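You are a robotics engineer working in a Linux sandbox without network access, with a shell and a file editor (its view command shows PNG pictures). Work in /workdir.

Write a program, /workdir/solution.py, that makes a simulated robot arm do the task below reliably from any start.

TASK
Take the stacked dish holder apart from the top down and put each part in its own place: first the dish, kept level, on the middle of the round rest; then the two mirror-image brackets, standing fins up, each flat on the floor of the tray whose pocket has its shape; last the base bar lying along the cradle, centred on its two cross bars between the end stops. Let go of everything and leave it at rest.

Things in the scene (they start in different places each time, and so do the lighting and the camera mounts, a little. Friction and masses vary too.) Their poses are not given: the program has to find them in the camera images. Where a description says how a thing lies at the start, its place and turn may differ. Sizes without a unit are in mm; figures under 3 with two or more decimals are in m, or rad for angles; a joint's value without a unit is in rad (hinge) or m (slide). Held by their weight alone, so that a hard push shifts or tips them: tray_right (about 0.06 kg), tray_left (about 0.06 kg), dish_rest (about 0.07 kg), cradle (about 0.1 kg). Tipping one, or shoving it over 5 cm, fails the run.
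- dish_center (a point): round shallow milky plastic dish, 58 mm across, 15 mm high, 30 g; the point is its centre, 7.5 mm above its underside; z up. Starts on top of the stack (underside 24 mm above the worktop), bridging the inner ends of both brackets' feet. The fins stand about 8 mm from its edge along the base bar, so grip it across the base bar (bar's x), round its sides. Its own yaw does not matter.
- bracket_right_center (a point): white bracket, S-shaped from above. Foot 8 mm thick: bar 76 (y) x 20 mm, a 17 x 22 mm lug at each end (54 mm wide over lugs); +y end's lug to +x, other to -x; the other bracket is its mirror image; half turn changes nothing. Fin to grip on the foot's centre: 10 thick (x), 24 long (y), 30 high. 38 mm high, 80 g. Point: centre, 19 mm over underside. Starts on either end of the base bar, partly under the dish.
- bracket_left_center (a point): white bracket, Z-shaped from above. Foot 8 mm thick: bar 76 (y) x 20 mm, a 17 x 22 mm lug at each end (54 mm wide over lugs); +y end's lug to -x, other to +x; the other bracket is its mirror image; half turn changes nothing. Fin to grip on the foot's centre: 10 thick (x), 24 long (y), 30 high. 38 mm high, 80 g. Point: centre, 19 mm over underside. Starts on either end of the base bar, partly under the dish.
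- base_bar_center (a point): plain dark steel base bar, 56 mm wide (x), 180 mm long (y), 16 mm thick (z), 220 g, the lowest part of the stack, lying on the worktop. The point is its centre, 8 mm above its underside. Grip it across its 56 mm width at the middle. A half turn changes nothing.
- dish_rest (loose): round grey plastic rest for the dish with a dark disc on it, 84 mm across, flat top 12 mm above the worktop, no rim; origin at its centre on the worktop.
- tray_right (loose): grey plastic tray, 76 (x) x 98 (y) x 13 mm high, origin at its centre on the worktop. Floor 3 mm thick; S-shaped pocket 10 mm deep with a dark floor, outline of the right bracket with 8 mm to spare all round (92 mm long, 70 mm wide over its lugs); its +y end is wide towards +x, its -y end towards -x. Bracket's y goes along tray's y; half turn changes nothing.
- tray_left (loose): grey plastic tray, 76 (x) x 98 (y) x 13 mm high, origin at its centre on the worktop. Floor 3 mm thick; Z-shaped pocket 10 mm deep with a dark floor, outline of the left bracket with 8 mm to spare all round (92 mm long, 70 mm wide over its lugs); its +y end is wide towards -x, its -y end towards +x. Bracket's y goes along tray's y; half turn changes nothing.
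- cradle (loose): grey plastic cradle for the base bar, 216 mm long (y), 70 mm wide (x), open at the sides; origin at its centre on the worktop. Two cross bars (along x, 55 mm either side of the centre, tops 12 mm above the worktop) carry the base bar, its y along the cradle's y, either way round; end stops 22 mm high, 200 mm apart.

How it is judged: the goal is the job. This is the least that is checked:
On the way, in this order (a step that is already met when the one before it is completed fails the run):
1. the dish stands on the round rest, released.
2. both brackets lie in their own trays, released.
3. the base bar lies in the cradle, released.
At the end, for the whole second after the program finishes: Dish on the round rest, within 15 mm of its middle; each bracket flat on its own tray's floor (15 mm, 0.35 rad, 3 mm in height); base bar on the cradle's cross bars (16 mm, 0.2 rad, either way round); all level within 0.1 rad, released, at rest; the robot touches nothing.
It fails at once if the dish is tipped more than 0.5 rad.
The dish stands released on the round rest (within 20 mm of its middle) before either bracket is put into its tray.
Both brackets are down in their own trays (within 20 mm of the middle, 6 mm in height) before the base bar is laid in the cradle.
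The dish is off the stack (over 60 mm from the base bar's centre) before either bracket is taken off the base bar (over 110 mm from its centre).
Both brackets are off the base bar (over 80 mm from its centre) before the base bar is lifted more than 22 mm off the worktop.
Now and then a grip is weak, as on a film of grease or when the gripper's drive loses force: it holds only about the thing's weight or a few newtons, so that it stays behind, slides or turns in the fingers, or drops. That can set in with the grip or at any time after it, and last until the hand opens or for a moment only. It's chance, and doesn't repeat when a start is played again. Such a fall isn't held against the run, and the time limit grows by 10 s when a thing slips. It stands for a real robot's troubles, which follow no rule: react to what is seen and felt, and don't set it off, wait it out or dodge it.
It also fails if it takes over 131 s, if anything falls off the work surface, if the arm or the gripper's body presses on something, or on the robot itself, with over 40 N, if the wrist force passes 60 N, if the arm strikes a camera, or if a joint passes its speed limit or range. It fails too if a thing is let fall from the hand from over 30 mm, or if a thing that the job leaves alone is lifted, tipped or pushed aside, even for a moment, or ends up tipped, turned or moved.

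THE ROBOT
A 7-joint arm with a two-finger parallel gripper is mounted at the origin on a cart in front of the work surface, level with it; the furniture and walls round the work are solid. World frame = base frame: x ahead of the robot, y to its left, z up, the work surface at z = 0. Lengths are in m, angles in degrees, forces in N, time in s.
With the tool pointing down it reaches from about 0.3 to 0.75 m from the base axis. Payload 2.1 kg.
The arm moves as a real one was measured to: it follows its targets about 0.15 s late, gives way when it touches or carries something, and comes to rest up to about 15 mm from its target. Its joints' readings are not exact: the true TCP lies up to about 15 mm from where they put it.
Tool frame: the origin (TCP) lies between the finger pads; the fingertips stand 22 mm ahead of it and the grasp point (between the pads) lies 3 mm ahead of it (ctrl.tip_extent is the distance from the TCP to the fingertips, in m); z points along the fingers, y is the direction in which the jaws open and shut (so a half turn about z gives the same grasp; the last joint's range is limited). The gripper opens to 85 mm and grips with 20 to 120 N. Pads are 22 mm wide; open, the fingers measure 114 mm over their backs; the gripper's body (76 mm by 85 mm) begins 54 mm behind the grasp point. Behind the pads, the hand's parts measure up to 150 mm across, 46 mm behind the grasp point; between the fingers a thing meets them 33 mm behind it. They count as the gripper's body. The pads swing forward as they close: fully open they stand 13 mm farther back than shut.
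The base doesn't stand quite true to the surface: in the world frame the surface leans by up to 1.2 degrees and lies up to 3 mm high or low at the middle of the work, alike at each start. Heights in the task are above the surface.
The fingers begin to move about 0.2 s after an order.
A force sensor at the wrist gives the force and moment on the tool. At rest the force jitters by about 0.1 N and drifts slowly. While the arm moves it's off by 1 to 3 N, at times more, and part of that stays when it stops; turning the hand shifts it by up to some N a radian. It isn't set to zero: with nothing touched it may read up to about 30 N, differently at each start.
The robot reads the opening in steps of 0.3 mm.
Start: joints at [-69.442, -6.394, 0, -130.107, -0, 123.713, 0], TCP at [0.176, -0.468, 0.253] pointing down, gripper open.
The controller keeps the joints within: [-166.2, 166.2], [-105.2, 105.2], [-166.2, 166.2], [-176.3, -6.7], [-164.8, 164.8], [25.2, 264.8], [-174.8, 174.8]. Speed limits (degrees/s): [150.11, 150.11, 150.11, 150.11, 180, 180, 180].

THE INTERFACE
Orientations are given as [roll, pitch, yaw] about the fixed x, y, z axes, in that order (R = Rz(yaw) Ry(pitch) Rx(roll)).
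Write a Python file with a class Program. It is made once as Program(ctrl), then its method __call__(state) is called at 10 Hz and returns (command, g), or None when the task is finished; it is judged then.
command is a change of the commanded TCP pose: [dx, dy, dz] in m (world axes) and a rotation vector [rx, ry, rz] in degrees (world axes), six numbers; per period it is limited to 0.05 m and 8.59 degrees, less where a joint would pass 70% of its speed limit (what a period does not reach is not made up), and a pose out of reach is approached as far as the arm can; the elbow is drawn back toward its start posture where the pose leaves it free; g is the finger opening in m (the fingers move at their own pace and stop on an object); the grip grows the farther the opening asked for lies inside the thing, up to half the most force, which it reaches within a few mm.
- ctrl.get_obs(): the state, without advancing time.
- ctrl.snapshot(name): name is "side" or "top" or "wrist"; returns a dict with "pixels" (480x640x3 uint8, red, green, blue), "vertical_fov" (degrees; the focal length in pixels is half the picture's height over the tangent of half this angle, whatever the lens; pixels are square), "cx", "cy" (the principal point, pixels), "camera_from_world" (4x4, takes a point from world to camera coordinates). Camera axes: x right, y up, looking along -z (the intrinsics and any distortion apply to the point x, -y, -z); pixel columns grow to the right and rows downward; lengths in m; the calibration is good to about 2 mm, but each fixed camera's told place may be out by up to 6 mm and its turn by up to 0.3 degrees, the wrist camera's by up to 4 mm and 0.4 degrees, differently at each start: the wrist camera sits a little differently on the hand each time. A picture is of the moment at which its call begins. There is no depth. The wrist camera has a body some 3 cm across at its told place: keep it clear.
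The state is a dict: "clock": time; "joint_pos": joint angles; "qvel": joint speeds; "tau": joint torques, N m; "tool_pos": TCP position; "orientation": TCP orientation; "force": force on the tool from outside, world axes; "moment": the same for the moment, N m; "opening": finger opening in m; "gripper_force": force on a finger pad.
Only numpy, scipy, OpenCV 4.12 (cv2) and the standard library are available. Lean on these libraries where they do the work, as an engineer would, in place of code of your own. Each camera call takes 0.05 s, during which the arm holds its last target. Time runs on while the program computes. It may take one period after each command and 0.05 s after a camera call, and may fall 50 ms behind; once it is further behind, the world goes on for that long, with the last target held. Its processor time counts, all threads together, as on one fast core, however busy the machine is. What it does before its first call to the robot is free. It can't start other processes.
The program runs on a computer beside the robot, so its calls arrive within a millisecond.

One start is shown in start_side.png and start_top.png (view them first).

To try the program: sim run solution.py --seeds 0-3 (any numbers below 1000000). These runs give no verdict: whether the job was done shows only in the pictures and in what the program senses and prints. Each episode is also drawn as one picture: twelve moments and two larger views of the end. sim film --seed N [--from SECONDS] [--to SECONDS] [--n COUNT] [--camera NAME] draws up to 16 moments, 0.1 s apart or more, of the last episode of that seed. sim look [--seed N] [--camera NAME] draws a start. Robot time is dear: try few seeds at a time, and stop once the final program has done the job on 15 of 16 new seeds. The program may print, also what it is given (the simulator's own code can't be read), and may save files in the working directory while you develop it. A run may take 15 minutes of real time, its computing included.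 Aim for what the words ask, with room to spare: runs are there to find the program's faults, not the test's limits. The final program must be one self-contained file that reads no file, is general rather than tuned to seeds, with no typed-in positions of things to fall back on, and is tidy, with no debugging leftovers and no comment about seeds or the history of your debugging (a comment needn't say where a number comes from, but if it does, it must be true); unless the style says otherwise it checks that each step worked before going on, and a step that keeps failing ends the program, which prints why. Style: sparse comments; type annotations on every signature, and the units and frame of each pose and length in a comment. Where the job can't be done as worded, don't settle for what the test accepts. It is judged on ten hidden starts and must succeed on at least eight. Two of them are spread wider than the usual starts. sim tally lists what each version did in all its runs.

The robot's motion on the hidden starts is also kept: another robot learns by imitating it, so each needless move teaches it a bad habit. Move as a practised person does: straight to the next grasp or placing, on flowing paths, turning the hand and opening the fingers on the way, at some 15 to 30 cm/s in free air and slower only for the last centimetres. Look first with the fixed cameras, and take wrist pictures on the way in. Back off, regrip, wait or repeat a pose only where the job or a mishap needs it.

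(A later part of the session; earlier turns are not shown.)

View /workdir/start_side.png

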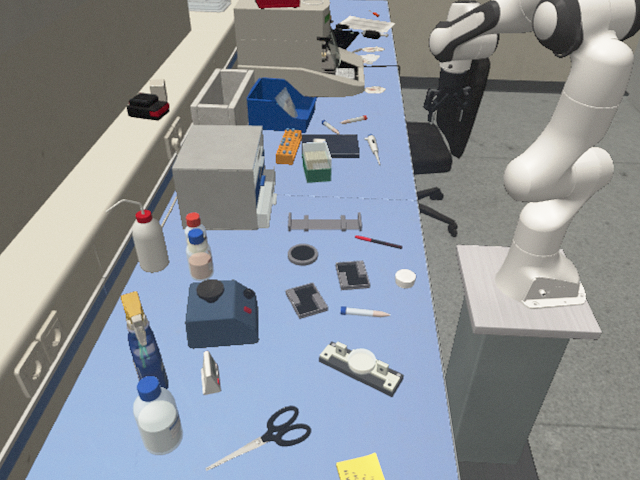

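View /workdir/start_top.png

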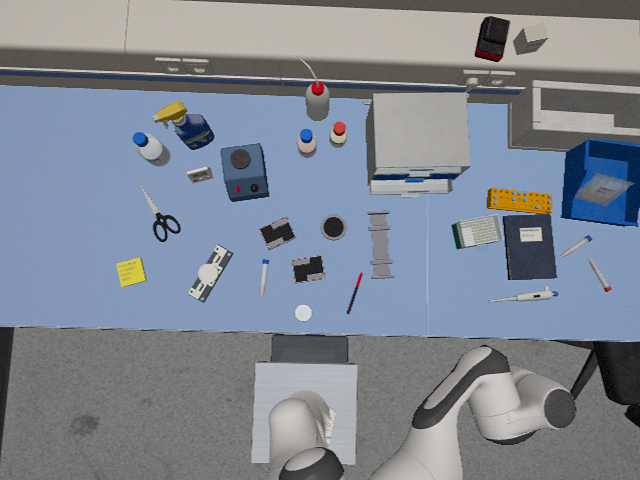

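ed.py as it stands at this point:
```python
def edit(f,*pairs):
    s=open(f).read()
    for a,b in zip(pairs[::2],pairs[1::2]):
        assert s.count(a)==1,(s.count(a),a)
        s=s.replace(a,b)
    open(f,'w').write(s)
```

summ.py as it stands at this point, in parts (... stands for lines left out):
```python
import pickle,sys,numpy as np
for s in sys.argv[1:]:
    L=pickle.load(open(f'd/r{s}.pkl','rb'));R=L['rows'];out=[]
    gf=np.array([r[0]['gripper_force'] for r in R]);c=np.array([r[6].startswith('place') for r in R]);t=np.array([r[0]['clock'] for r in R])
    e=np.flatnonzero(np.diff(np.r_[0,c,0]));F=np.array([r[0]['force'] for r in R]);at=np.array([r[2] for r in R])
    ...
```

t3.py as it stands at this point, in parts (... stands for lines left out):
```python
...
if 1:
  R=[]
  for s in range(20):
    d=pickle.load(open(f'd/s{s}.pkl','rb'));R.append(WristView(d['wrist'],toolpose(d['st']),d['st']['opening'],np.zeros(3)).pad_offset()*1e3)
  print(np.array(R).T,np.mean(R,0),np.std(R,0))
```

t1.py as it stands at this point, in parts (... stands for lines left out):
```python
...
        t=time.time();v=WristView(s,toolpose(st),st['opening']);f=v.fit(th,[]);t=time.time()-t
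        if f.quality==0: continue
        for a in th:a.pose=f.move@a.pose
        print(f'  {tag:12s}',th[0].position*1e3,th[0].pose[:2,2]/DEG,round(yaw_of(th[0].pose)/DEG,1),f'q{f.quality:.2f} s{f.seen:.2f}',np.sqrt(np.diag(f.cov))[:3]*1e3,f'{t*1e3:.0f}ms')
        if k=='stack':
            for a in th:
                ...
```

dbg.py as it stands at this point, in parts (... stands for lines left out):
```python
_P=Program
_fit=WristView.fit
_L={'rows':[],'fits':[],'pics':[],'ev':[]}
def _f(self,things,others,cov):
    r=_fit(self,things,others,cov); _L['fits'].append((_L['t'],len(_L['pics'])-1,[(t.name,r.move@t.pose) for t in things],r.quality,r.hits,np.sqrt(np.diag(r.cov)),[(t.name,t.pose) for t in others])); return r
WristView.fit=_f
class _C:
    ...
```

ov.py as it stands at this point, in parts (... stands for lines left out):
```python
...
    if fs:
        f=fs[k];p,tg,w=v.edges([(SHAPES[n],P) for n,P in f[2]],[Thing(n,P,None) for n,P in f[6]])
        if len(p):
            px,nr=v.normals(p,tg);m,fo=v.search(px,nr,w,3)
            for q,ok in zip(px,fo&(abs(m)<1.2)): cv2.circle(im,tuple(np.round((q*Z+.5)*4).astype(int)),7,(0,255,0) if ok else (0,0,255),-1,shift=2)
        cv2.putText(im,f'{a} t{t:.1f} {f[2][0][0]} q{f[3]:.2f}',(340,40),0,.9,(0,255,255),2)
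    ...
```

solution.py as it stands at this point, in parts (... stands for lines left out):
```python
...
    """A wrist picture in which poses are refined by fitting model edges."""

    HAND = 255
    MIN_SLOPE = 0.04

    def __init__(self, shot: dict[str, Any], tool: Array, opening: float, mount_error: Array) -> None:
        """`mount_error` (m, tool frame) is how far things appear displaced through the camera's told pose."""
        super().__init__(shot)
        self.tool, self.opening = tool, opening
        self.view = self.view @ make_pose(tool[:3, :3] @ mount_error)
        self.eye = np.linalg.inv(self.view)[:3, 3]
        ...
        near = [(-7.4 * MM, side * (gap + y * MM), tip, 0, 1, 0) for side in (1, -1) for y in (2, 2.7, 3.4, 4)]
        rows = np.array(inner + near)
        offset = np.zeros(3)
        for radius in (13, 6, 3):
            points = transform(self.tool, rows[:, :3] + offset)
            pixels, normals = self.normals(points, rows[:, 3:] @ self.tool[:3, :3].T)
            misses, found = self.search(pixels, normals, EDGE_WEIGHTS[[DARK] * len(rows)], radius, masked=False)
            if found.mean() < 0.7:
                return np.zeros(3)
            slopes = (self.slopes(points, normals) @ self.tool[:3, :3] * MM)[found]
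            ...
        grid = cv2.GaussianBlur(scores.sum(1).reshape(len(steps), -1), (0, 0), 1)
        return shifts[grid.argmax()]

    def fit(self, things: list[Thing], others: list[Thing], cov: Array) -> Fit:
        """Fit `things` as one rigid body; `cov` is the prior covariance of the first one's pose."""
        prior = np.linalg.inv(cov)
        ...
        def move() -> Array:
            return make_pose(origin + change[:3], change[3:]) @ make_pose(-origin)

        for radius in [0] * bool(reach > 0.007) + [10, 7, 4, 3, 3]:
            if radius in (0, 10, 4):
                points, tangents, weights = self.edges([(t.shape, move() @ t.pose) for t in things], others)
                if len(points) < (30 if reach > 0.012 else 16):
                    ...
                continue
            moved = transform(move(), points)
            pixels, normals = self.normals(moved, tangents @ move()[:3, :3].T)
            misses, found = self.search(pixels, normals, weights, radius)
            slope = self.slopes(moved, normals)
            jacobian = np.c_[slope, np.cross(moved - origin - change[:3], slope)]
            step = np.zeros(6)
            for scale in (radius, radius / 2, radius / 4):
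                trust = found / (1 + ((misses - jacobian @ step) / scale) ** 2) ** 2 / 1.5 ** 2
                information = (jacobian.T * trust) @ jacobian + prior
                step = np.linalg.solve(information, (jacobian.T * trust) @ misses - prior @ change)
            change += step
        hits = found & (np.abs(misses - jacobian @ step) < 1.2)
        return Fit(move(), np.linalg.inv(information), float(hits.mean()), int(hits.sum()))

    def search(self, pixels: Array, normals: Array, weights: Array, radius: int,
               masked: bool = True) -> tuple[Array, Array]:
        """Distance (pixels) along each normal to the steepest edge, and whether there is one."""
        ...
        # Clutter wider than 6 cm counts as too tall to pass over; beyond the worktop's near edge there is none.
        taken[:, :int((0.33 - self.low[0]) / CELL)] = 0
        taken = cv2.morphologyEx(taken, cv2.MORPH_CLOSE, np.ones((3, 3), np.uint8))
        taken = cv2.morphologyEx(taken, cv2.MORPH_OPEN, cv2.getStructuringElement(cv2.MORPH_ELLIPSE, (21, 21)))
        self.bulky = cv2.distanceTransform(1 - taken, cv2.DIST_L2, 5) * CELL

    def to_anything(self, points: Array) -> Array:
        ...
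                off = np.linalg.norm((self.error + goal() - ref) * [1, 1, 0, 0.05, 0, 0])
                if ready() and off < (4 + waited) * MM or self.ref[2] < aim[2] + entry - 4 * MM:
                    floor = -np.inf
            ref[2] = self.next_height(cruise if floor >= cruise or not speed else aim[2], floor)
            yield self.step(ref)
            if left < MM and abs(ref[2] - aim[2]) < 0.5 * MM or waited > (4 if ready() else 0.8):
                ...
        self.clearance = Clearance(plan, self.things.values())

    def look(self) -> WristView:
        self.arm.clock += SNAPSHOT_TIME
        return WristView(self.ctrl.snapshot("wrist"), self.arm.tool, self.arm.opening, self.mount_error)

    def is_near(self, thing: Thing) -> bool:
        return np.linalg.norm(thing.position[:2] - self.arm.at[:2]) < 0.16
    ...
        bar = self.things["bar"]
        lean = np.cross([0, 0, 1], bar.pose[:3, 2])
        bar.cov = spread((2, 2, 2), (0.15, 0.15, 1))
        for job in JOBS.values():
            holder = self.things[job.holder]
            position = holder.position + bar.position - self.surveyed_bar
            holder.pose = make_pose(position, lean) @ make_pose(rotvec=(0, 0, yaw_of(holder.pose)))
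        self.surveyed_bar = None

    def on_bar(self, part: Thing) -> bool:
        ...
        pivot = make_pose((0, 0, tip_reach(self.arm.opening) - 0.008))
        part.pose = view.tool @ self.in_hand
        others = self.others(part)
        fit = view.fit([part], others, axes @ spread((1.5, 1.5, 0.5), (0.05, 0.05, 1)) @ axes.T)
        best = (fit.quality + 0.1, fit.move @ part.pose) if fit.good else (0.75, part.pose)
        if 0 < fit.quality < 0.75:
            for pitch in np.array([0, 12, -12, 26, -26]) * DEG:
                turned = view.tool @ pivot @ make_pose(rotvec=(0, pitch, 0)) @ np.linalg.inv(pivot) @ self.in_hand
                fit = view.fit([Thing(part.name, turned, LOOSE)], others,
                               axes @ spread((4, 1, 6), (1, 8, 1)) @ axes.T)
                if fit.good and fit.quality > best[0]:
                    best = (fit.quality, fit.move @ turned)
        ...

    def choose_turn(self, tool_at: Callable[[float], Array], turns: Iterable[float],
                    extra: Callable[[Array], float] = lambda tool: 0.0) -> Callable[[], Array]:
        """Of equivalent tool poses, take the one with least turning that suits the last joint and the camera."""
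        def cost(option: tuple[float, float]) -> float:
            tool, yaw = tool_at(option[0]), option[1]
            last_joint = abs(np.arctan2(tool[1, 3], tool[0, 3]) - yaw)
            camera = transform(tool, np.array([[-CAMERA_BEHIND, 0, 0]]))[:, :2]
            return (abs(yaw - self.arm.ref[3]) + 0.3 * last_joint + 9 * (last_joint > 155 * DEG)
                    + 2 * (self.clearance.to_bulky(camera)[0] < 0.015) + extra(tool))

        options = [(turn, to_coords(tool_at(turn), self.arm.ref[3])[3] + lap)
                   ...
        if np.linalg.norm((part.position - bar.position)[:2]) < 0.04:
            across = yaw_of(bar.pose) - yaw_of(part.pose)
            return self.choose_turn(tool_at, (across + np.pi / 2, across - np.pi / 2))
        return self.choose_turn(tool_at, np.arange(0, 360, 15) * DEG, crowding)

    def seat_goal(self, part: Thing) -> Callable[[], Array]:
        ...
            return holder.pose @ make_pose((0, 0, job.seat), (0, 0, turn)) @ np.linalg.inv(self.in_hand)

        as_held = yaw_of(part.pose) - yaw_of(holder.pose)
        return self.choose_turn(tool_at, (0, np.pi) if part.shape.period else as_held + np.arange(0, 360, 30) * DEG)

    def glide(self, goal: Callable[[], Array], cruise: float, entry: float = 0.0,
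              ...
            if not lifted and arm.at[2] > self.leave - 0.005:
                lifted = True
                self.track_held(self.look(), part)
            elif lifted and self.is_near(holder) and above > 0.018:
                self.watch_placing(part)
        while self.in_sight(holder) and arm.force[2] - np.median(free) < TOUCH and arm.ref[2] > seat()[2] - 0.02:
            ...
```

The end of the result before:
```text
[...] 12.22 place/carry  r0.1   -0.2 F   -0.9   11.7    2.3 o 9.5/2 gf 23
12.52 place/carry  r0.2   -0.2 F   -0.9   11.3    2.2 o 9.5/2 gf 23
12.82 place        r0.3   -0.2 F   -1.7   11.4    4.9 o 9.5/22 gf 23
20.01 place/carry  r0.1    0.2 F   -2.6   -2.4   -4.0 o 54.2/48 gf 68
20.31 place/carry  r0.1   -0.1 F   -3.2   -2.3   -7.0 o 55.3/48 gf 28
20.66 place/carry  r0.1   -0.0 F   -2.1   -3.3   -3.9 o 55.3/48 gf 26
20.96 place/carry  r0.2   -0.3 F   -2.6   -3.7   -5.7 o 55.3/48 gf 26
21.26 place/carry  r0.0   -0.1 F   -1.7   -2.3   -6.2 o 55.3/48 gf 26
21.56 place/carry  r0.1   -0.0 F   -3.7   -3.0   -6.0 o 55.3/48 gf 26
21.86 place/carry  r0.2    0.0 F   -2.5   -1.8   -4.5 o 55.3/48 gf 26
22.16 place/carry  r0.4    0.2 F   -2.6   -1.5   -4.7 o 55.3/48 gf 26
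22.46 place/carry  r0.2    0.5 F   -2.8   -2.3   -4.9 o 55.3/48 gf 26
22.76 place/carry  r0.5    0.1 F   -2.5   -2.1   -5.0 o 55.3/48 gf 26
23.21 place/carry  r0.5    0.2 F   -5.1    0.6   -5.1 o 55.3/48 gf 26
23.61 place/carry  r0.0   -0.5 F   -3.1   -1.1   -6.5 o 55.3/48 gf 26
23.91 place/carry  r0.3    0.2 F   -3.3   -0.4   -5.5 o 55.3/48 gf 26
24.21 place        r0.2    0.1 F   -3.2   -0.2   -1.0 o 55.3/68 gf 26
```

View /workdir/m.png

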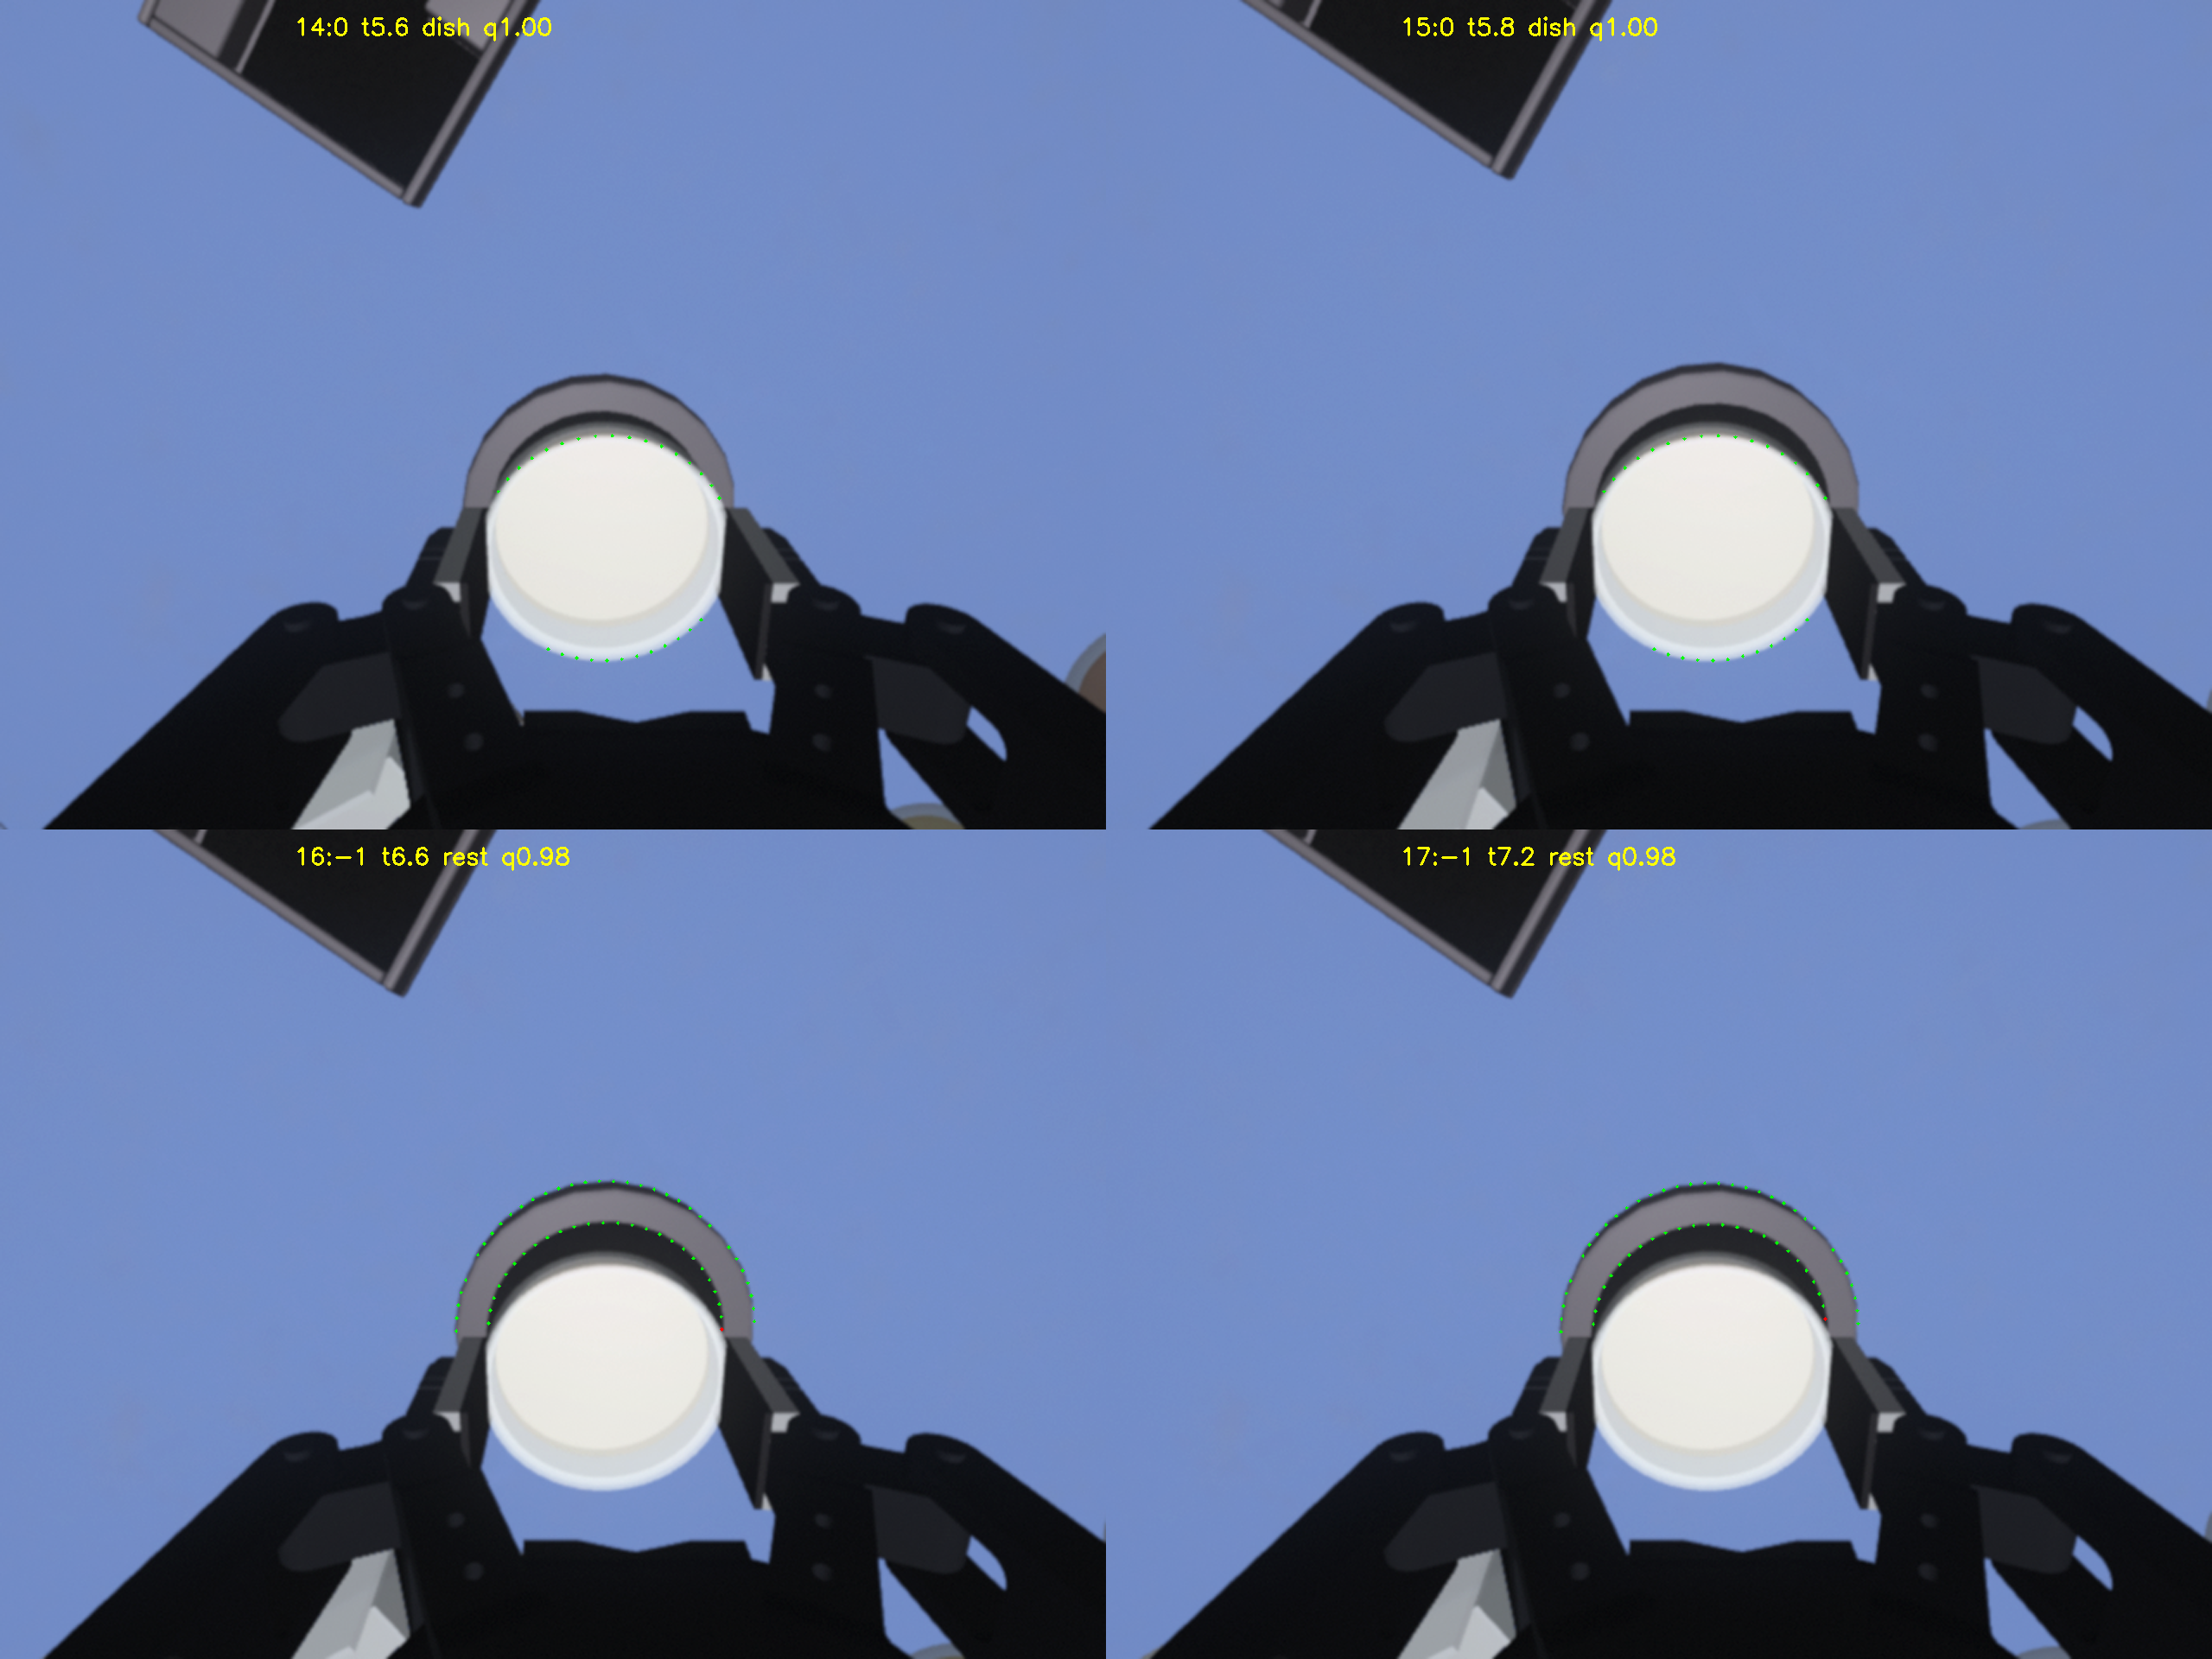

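```bash
cd /workdir; python3 ov.py 11 8:1 10:1 50:1 51:-1; python3 - <<'E'
import pickle,numpy as np
np.set_printoptions(precision=3,suppress=True)
R=pickle.load(open('d/r13.pkl','rb'))['rows']
b=[r[0] for r in R if 5.3<r[0]['clock']<5.35][0]
for r in R:
    s=r[0]
    if 6.2<s['clock']<6.8 or 7.2<s['clock']<7.7: print(round(s['clock'],2),s['force']-b['force'],s['moment']-b['moment'])
E
sim film --seed 13 --from 6.5 --to 6.7 --n 1 --camera side
```

View /workdir/m.png

```text
6.27 [-2.791  1.674  8.634] [-0.646 -0.185 -0.058]
6.37 [-0.265 -0.533  2.575] [-0.198 -0.062 -0.036]
6.47 [-1.565 -0.01   5.142] [-0.323 -0.057 -0.089]
6.57 [-1.828  0.326  7.237] [-0.421 -0.106 -0.123]
6.72 [-2.51  -0.1    7.786] [-0.523 -0.144 -0.119]
7.22 [-1.802  0.576  5.901] [-0.339 -0.09  -0.072]
7.37 [-1.221  0.392  6.95 ] [-0.375 -0.167 -0.031]
7.47 [ 0.257 -0.108  2.747] [-0.149 -0.136  0.04 ]
7.57 [0.847 0.168 4.507] [-0.217 -0.252  0.07 ]
7.67 [ 0.537 -0.143  2.956] [-0.164 -0.155  0.04 ]
picture: /workdir/pics/part_0_13.png
```

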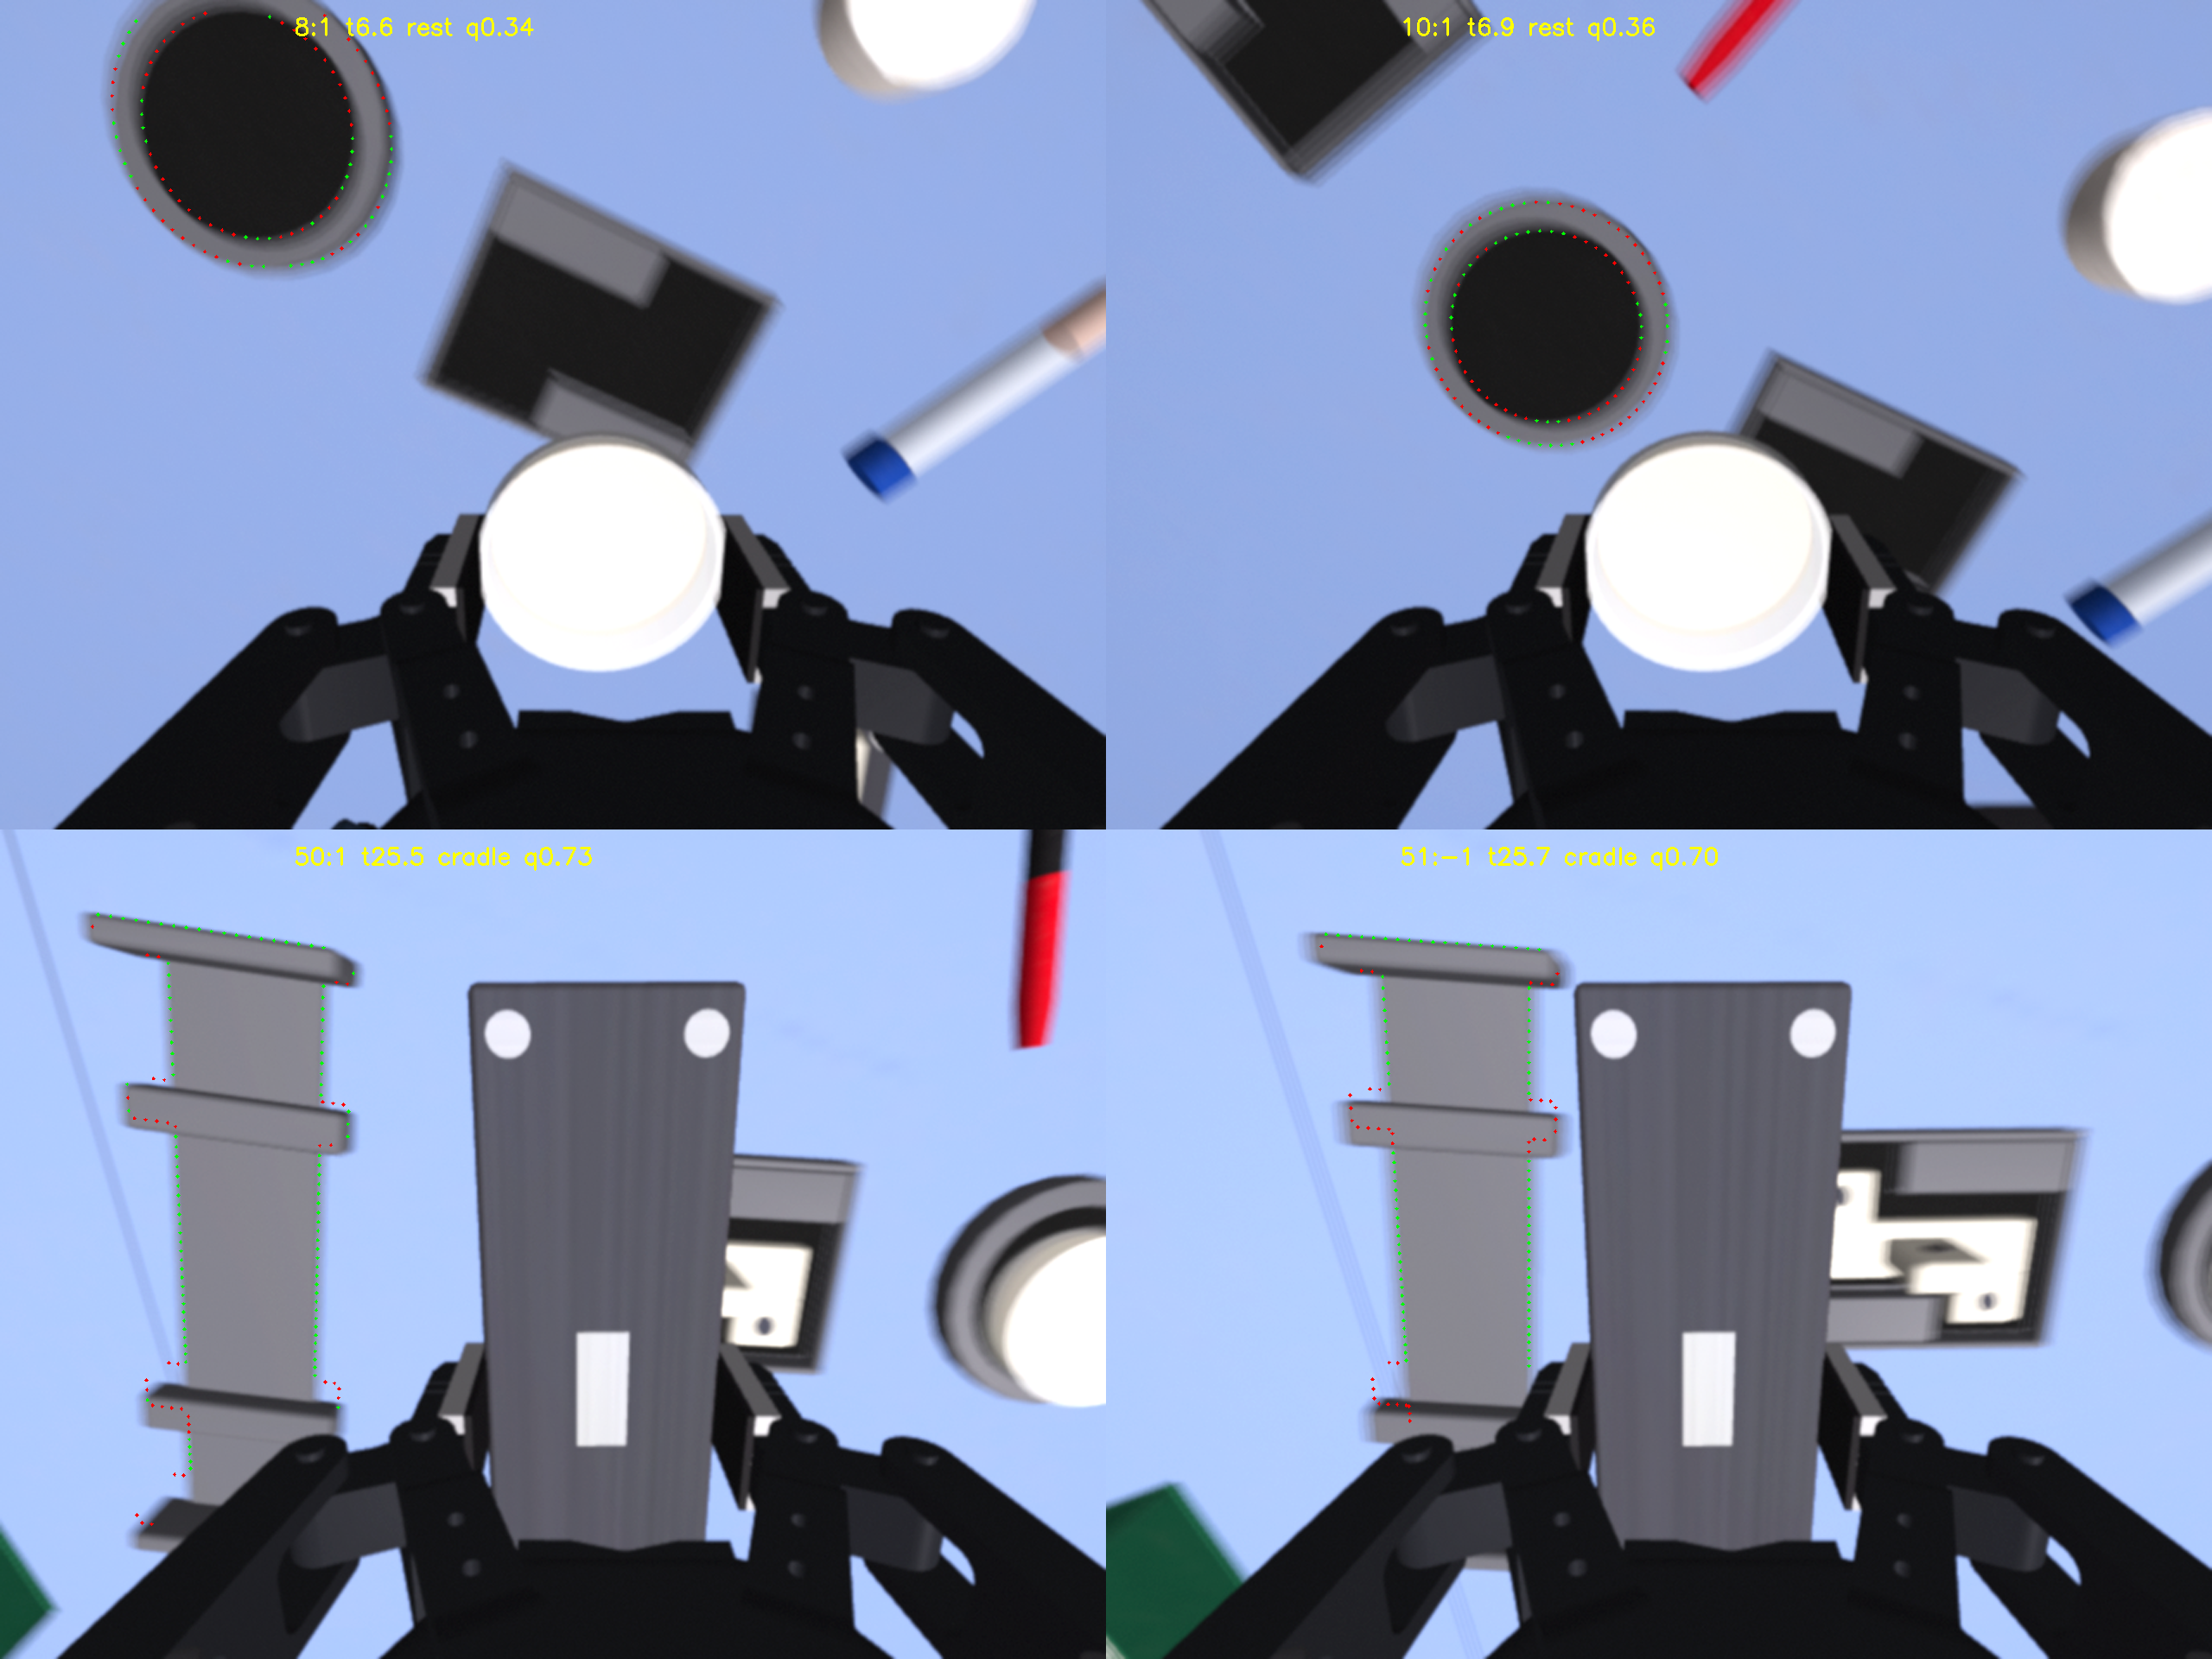

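```bash
cd /workdir; python3 - <<'E'
from ed import edit
s=open('p1.py').read()
a=s.index('    def search(self')
s=s[:a]+'''    def search(self, pixels: Array, normals: Array, weights: Array, radius: int, blur: Array,
               masked: bool = True) -> tuple[Array, Array]:
        """Distance (pixels) along each normal to the steepest edge, and whether there is one."""
        offsets, taps = np.arange(-radius, radius + 1.0), np.arange(-9, 10.0)
        rays = pixels[:, None] + np.arange(-radius - 9, radius + 10)[:, None] * normals[:, None]
        profile = (sample(self.layers, rays, cv2.BORDER_REPLICATE) * weights[:, None]).sum(2)
        width = np.hypot(0.7, np.minimum(blur / 3, 4))[:, None]
        kernel = taps * np.exp(-(taps / width) ** 2 / 2)
        kernel /= np.abs(kernel).sum(1, keepdims=True)
        slope = np.einsum("nij,nj->ni", np.lib.stride_tricks.sliding_window_view(profile, len(taps), 1), kernel)
        if masked:
            slope *= sample(self.hand, rays[:, 9:-9], self.HAND) == 0
        peak = (slope * (1 - 0.4 * (offsets / radius) ** 2))[:, 1:-1].argmax(1) + 1
        before, top, after = (slope[np.arange(len(peak)), peak + i] for i in (-1, 0, 1))
        between = np.clip((after - before) / np.maximum(2 * (2 * top - before - after), 1e-6), -1, 1)
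        return offsets[peak] + between, top > self.MIN_SLOPE
'''.replace(', cv2.BORDER_REPLICATE','')
open('p1.py','w').write(s)
edit('p1.py',
'''opening: float, mount_error: Array) -> None:
        """`mount_error` (m, tool frame) is how far things appear displaced through the camera's told pose."""
''','''opening: float, mount_error: Array, twist: Array) -> None:
        """`mount_error` (m, tool frame) is how far things appear displaced through the camera's told pose.
        `twist` is the TCP's velocity and spin (m/s, rad/s, world axes)."""
''','self.tool, self.opening = tool, opening','self.tool, self.opening, self.twist = tool, opening, twist',
'    MIN_SLOPE = 0.04\n','    MIN_SLOPE = 0.04\n    EXPOSURE = 0.025  # s, allowed for as motion blur\n',
'''            misses, found = self.search(pixels, normals, EDGE_WEIGHTS[[DARK] * len(rows)], radius, masked=False)''',
'''            misses, found = self.search(pixels, normals, EDGE_WEIGHTS[[DARK] * len(rows)], radius,
                                        np.zeros(len(rows)), masked=False)''',
'others: list[Thing], cov: Array) -> Fit:','others: list[Thing], cov: Array, held: bool = False) -> Fit:',
'''            misses, found = self.search(pixels, normals, weights, radius)
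            slope = self.slopes(moved, normals)
''','''            slope = self.slopes(moved, normals)
            flow = self.twist[:3] + np.cross(self.twist[3:], moved - self.tool[:3, 3])
            blur = np.abs((slope * flow).sum(1)) * (0 if held else self.EXPOSURE)  # pixels
            misses, found = self.search(pixels, normals, weights, radius, blur)
''',
'''                trust = found / (1 + ((misses - jacobian @ step) / scale) ** 2) ** 2 / 1.5 ** 2''',
'''                outlying = (misses - jacobian @ step) / (scale + 0.15 * blur)
                trust = found / (1 + outlying ** 2) ** 2 / (1.5 + 0.4 * blur) ** 2''',
'jacobian @ step) < 1.2)','jacobian @ step) < 1.2 + 0.12 * blur)',
'[10, 7, 4, 3, 3]','[11, 8, 5, 4, 4]','(0, 10, 4)','(0, 11, 5)','(radius, radius / 2, radius / 4)','(radius, radius / 2, radius / 5)','(13, 6, 3)','(14, 7, 4)')
edit('p2.py',
'self.arm.opening, self.mount_error)','self.arm.opening, self.mount_error, twist)',
'''        self.arm.clock += SNAPSHOT_TIME
''','''        self.arm.clock += SNAPSHOT_TIME
        twist = (self.arm.servo.jacobian @ self.arm.joint_speeds)[[0, 1, 2, 4, 5, 3]]
''',
'(0.05, 0.05, 1)) @ axes.T)','(0.05, 0.05, 1)) @ axes.T, held=True)','(1, 8, 1)) @ axes.T)','(1, 8, 1)) @ axes.T, held=True)',
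'''        taken = cv2.morphologyEx(taken, cv2.MORPH_OPEN, cv2.getStructuringElement(cv2.MORPH_ELLIPSE, (21, 21)))
''','''        cores = cv2.erode(taken, cv2.getStructuringElement(cv2.MORPH_ELLIPSE, (21, 21)))
        taken &= cv2.dilate(cores, cv2.getStructuringElement(cv2.MORPH_ELLIPSE, (33, 33)))
''',
'''            return (abs(yaw - self.arm.ref[3]) + 0.3 * last_joint + 9 * (last_joint > 155 * DEG)
                    + 2 * (self.clearance.to_bulky(camera)[0] < 0.015) + extra(tool))''',
'''            linkage = transform(tool, np.c_[rectangle(-18, 18, -68, 68), np.zeros(4)])[:, :2]
            return (abs(yaw - self.arm.ref[3]) + 0.3 * last_joint + 9 * (last_joint > 155 * DEG)
                    + 2 * (self.clearance.to_bulky(camera)[0] < 0.015) + extra(tool)
                    + 80 * max(0.025 - self.clearance.to_bulky(linkage).min(), 0))''',
'that suits the last joint and the camera','that suits the last joint and the clutter',
'np.arange(0, 360, 30) * DEG','np.arange(0, 360, 15) * DEG',
'''        for job in JOBS.values():
            holder = self.things[job.holder]
            position = holder.position + bar.position - self.surveyed_bar
            holder.pose = make_pose(position, lean) @ make_pose(rotvec=(0, 0, yaw_of(holder.pose)))
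''','''        shift = bar.position - self.surveyed_bar
        for holder in (self.things[job.holder] for job in JOBS.values()):
            holder.pose = make_pose(holder.position + shift, lean) @ make_pose(rotvec=(0, 0, yaw_of(holder.pose)))
        self.clearance.low = self.clearance.low + shift[:2]
''',
'''            ref[2] = self.next_height(cruise if floor >= cruise or not speed else aim[2], floor)''',
'''            bottom = aim[2] if ready() or floor == -np.inf else aim[2] + entry
            ref[2] = self.next_height(cruise if floor >= cruise or not speed else bottom, floor)''',
'self.is_near(holder) and above > 0.018','self.is_near(holder) and (above > 0.018 or not self.in_sight(holder))')
E
cat p1.py p2.py > solution.py
sed -i 's/def _f(self,things,others,cov):/def _f(self,things,others,cov,held=False):/; s/_fit(self,things,others,cov)/_fit(self,things,others,cov,held)/' dbg.py
cat > util.py <<'E'
from solution import *
import pickle,sys
def toolpose(st):
    T=make_pose(st['tool_pos']);T[:3,:3]=Rotation.from_euler('xyz',st['orientation'],degrees=True).as_matrix();return T
def mk(s,st,ME): return WristView(s,toolpose(st),st['opening'],ME,(Servo(st['joint_pos']*DEG).jacobian@st['qvel']*DEG)[[0,1,2,4,5,3]])
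def load(s):
    L=pickle.load(open(f'd/r{s}.pkl','rb'));n,t,p,st=L['pics'][0];ME=mk(p,st,np.zeros(3)).pad_offset()
    return L,lambda i:mk(L['pics'][i][2],L['pics'][i][3],ME)
E
sed -i 's/^n,t,s,st=L.*/from util import load;L,VW=load(sys.argv[1])/; s/v=WristView(s,toolpose(st),st\[.opening.\],ME)/v=VW(i)/; s/v.search(px,nr,w,3)/v.search(px,nr,w,4,np.zeros(len(px)))/' ov.py
cat > t5.py <<'E'
from util import *
import time
np.set_printoptions(precision=1,suppress=True,linewidth=200)
R=[]
for s in range(20):
    d=pickle.load(open(f'd/s{s}.pkl','rb'));R.append(mk(d['wrist'],d['st'],np.zeros(3)).pad_offset()*1e3)
print(np.mean(R,0),np.std(R,0))
for s in (11,12):
  L,V=load(s)
  for name in('rest','left tray','cradle'):
    seen=set()
    for f in L['fits']:
        if f[2][0][0]==name and f[1] not in seen and f[4]:
            seen.add(f[1]);v=V(f[1]);P=make_pose((.008,-.008,-.006))@L['things'][name];t=time.time();g=v.fit([Thing(name,P,None)],[Thing(n,Q,None) for n,Q in f[6]],spread((10,10,7),(.15,.15,5)));t=time.time()-t
            print(s,name,f'v{np.linalg.norm(v.twist[:3]):.2f} old',(f[2][0][1]-L['things'][name])[:3,3]*1e3,f'q{f[3]:.2f} new',(g.move@P-L['things'][name])[:3,3]*1e3,f'q{g.quality:.2f} n{g.hits}',np.sqrt(np.diag(g.cov))[:3]*1e3,f'{t*1e3:.0f}ms')
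E=[]
for s in(2,4,6,7,8,9,10,11,12,13):
    R=load(s)[0]['rows']
    for i in range(8,len(R)-3):
        if R[i][5]<R[i-1][5]-.01 and R[i][6]=='pick' and R[i][1][2]<.07: E.append([r[4][2]*1e3 for r in R[i-6:i+4]])
print(np.mean(E,0),np.std(E,0),np.max(E,0))
L,V=load(13);P=Program.__new__(Program)
pl=PlanView(Picture(L['pics'][1][2]),*BENCH,.014);c=Clearance(pl,[Thing(n,p,None) for n,p in L['things'].items()])
cv2.imwrite('m.png',cv2.resize(np.hstack([np.rot90(a)[:,::-1] for a in((pl.features[...,0]+1)*127,np.clip(c.bulky*2500,0,255))]).astype('u1'),None,fx=2,fy=2))
E
OMP_NUM_THREADS=1 python3 t5.py
```

View /workdir/m.png

```text
[-0.  -0.1  0.1] [1.7 1.6 1.7]
11 rest v0.28 old [ 5.6 -9.2 -6.6] q0.34 new [ 3.9 -6.2 -0.5] q0.98 n97 [0.4 0.7 1.2] 12ms
11 rest v0.21 old [ 3.8 -5.  -3.5] q0.62 new [ 2.9 -4.4 -0.5] q0.97 n117 [0.3 0.4 1. ] 13ms
11 rest v0.30 old [ 3.5 -4.7 -8.5] q0.36 new [ 1.7 -4.8 -1.5] q0.98 n118 [0.3 0.5 1.2] 11ms
11 rest v0.21 old [ 0.2 -2.2 -1.4] q0.89 new [ 0.1 -3.  -1.2] q1.00 n82 [0.3 0.4 1.3] 9ms
11 rest v0.15 old [-0.2 -1.6 -1.5] q0.97 new [-0.2 -1.7 -1.9] q1.00 n67 [0.3 0.3 1.7] 8ms
11 rest v0.11 old [-0.7 -0.7 -1.3] q1.00 new [-0.8 -0.8 -1.1] q1.00 n59 [0.2 0.2 1.3] 8ms
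11 rest v0.20 old [0. 0. 0.] q0.88 new [-0.2 -0.2  0.6] q0.97 n87 [0.3 0.3 1. ] 9ms
11 left tray v0.21 old [ 8.1 -8.6 -4.3] q1.00 new [ 7.4 -7.6 -6. ] q1.00 n44 [0.4 1.1 7. ] 7ms
11 left tray v0.14 old [ 6.3 -5.4 -0.2] q0.98 new [ 6.  -4.9 -0.2] q1.00 n60 [0.3 0.5 1.3] 8ms
11 left tray v0.17 old [ 5.2 -5.4 -0.5] q0.88 new [ 4.9 -4.8 -0.3] q1.00 n78 [0.3 0.5 1. ] 9ms
11 left tray v0.18 old [ 3.1 -3.2 -0.6] q0.80 new [ 3.4 -4.3 -0.6] q1.00 n91 [0.3 0.5 1. ] 9ms
11 left tray v0.18 old [ 1.7 -3.  -0.8] q0.80 new [ 1.9 -4.  -1.3] q1.00 n81 [0.4 0.5 1.2] 9ms
11 left tray v0.19 old [ 0.3 -2.7 -1.9] q0.92 new [ 0.4 -3.1 -2.4] q1.00 n71 [0.4 0.5 1.5] 8ms
11 left tray v0.16 old [-0.5 -1.2 -2.4] q1.00 new [-0.4 -1.4 -2.3] q1.00 n65 [0.3 0.4 1.2] 10ms
11 left tray v0.10 old [-0.1  0.1 -1.7] q1.00 new [-0.1  0.1 -1.6] q1.00 n57 [0.2 0.2 0.8] 9ms
11 left tray v0.17 old [0. 0. 0.] q1.00 new [ 0.2 -0.2  0.7] q1.00 n66 [0.3 0.3 0.9] 9ms
11 cradle v0.29 old [ 22.4 -20.5 -19. ] q0.57 new [ 4.7 -2.9  0.5] q0.99 n158 [0.2 0.6 0.5] 15ms
11 cradle v0.22 old [  1.   -7.6 -10.6] q0.73 new [ 3.7 -2.2  0.2] q0.99 n138 [0.2 0.5 0.7] 13ms
11 cradle v0.30 old [ -2.   -8.6 -17.1] q0.65 new [ 2.2 -3.2 -0.1] q0.97 n117 [0.2 0.7 0.9] 12ms
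11 cradle v0.28 old [ -3.9  -5.1 -20.4] q0.77 new [ 0.6 -2.3 -1.3] q1.00 n65 [0.5 0.7 1.9] 10ms
11 cradle v0.20 old [ -4.7  -3.4 -20. ] q0.71 new [ 8. -8. -6.] q0.00 n0 [10. 10.  7.] 1ms
11 cradle v0.13 old [ -5.   -2.  -19.9] q0.69 new [ 8. -8. -6.] q0.00 n0 [10. 10.  7.] 1ms
11 cradle v0.04 old [ -5.3  -0.5 -19.1] q0.63 new [ 0.1  0.4 -1.1] q1.00 n35 [0.2 0.5 0.9] 7ms
11 cradle v0.16 old [0. 0. 0.] q0.93 new [-0.  -0.1  0.5] q0.96 n46 [0.3 0.4 0.9] 7ms
12 rest v0.21 old [-2.2  2.9 -6. ] q0.96 new [-2.   2.9 -6.5] q1.00 n51 [1.5 0.5 3.7] 9ms
12 rest v0.20 old [-2.5  1.6 -2.9] q0.90 new [-2.7  1.6 -2.3] q1.00 n86 [0.4 0.4 1.1] 11ms
12 rest v0.29 old [-1.9  0.8 -1.6] q0.92 new [-1.8  0.8 -1.4] q1.00 n120 [0.4 0.4 1.1] 11ms
12 rest v0.24 old [-0.9  0.2 -0.6] q0.94 new [-0.9  0.2 -0.5] q1.00 n95 [0.3 0.4 1.1] 9ms
12 rest v0.17 old [-0.1  0.1 -0. ] q0.96 new [-0.1  0.1  0.2] q1.00 n73 [0.3 0.3 1.2] 8ms
12 rest v0.12 old [0.2 0.3 0.3] q0.98 new [0.2 0.3 0.4] q1.00 n60 [0.2 0.3 1.3] 8ms
12 rest v0.21 old [0. 0. 0.] q0.99 new [-0. -0. -0.] q0.98 n91 [0.2 0.3 0.9] 10ms
12 left tray v0.27 old [-4.5 -2.4 -2.9] q1.00 new [-4.5 -2.4 -2.9] q1.00 n55 [0.6 0.7 1.8] 8ms
12 left tray v0.20 old [-3.4 -2.  -2.1] q1.00 new [-3.4 -2.  -2.1] q1.00 n73 [0.3 0.6 1.3] 10ms
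12 left tray v0.30 old [-2.2 -1.2 -1.3] q1.00 new [-2.2 -1.3 -1.5] q1.00 n84 [0.3 0.7 1.3] 10ms
12 left tray v0.22 old [-0.9 -0.4 -0.5] q1.00 new [-0.9 -0.4 -0.7] q1.00 n87 [0.2 0.5 1.1] 9ms
12 left tray v0.14 old [-0.4  0.3 -0. ] q1.00 new [-0.4  0.4 -0. ] q1.00 n74 [0.1 0.4 0.7] 8ms
12 left tray v0.18 old [0. 0. 0.] q1.00 new [ 0.   0.  -0.1] q1.00 n69 [0.2 0.3 0.8] 8ms
12 cradle v0.28 old [-4.9 -2.2 -0.3] q0.99 new [-3.8 -1.5 -1.9] q1.00 n83 [1.8 1.3 2.7] 11ms
12 cradle v0.21 old [-2.9 -1.7  0.2] q0.96 new [-2.8 -1.6 -0.1] q0.99 n125 [0.9 0.5 1.3] 12ms
12 cradle v0.29 old [-1.6 -1.3  0.3] q0.92 new [-1.3 -1.2 -0.1] q0.98 n92 [0.8 0.7 1.7] 10ms
12 cradle v0.28 old [-0.4 -0.6 -0.5] q0.97 new [-0.5 -0.4 -1.3] q0.97 n76 [0.6 1.1 2.9] 9ms
12 cradle v0.19 old [-0.1 -0.1 -0.8] q1.00 new [ 8. -8. -6.] q0.00 n0 [10. 10.  7.] 1ms
12 cradle v0.12 old [-0.3  0.5 -0.8] q0.85 new [ 8. -8. -6.] q0.00 n0 [10. 10.  7.] 1ms
12 cradle v0.15 old [0. 0. 0.] q0.89 new [ 0.1 -0.2  0.4] q0.96 n45 [0.3 0.4 1.3] 7ms
[-1.  -1.1 -0.7  1.3  2.6  2.7  1.5  0.1 -0.6 -0.3] [1.8 2.3 2.4 2.7 1.7 1.7 1.9 1.7 1.3 0.9] [2.7 6.1 6.5 7.5 5.3 6.3 7.2 4.8 1.8 1.3]
```

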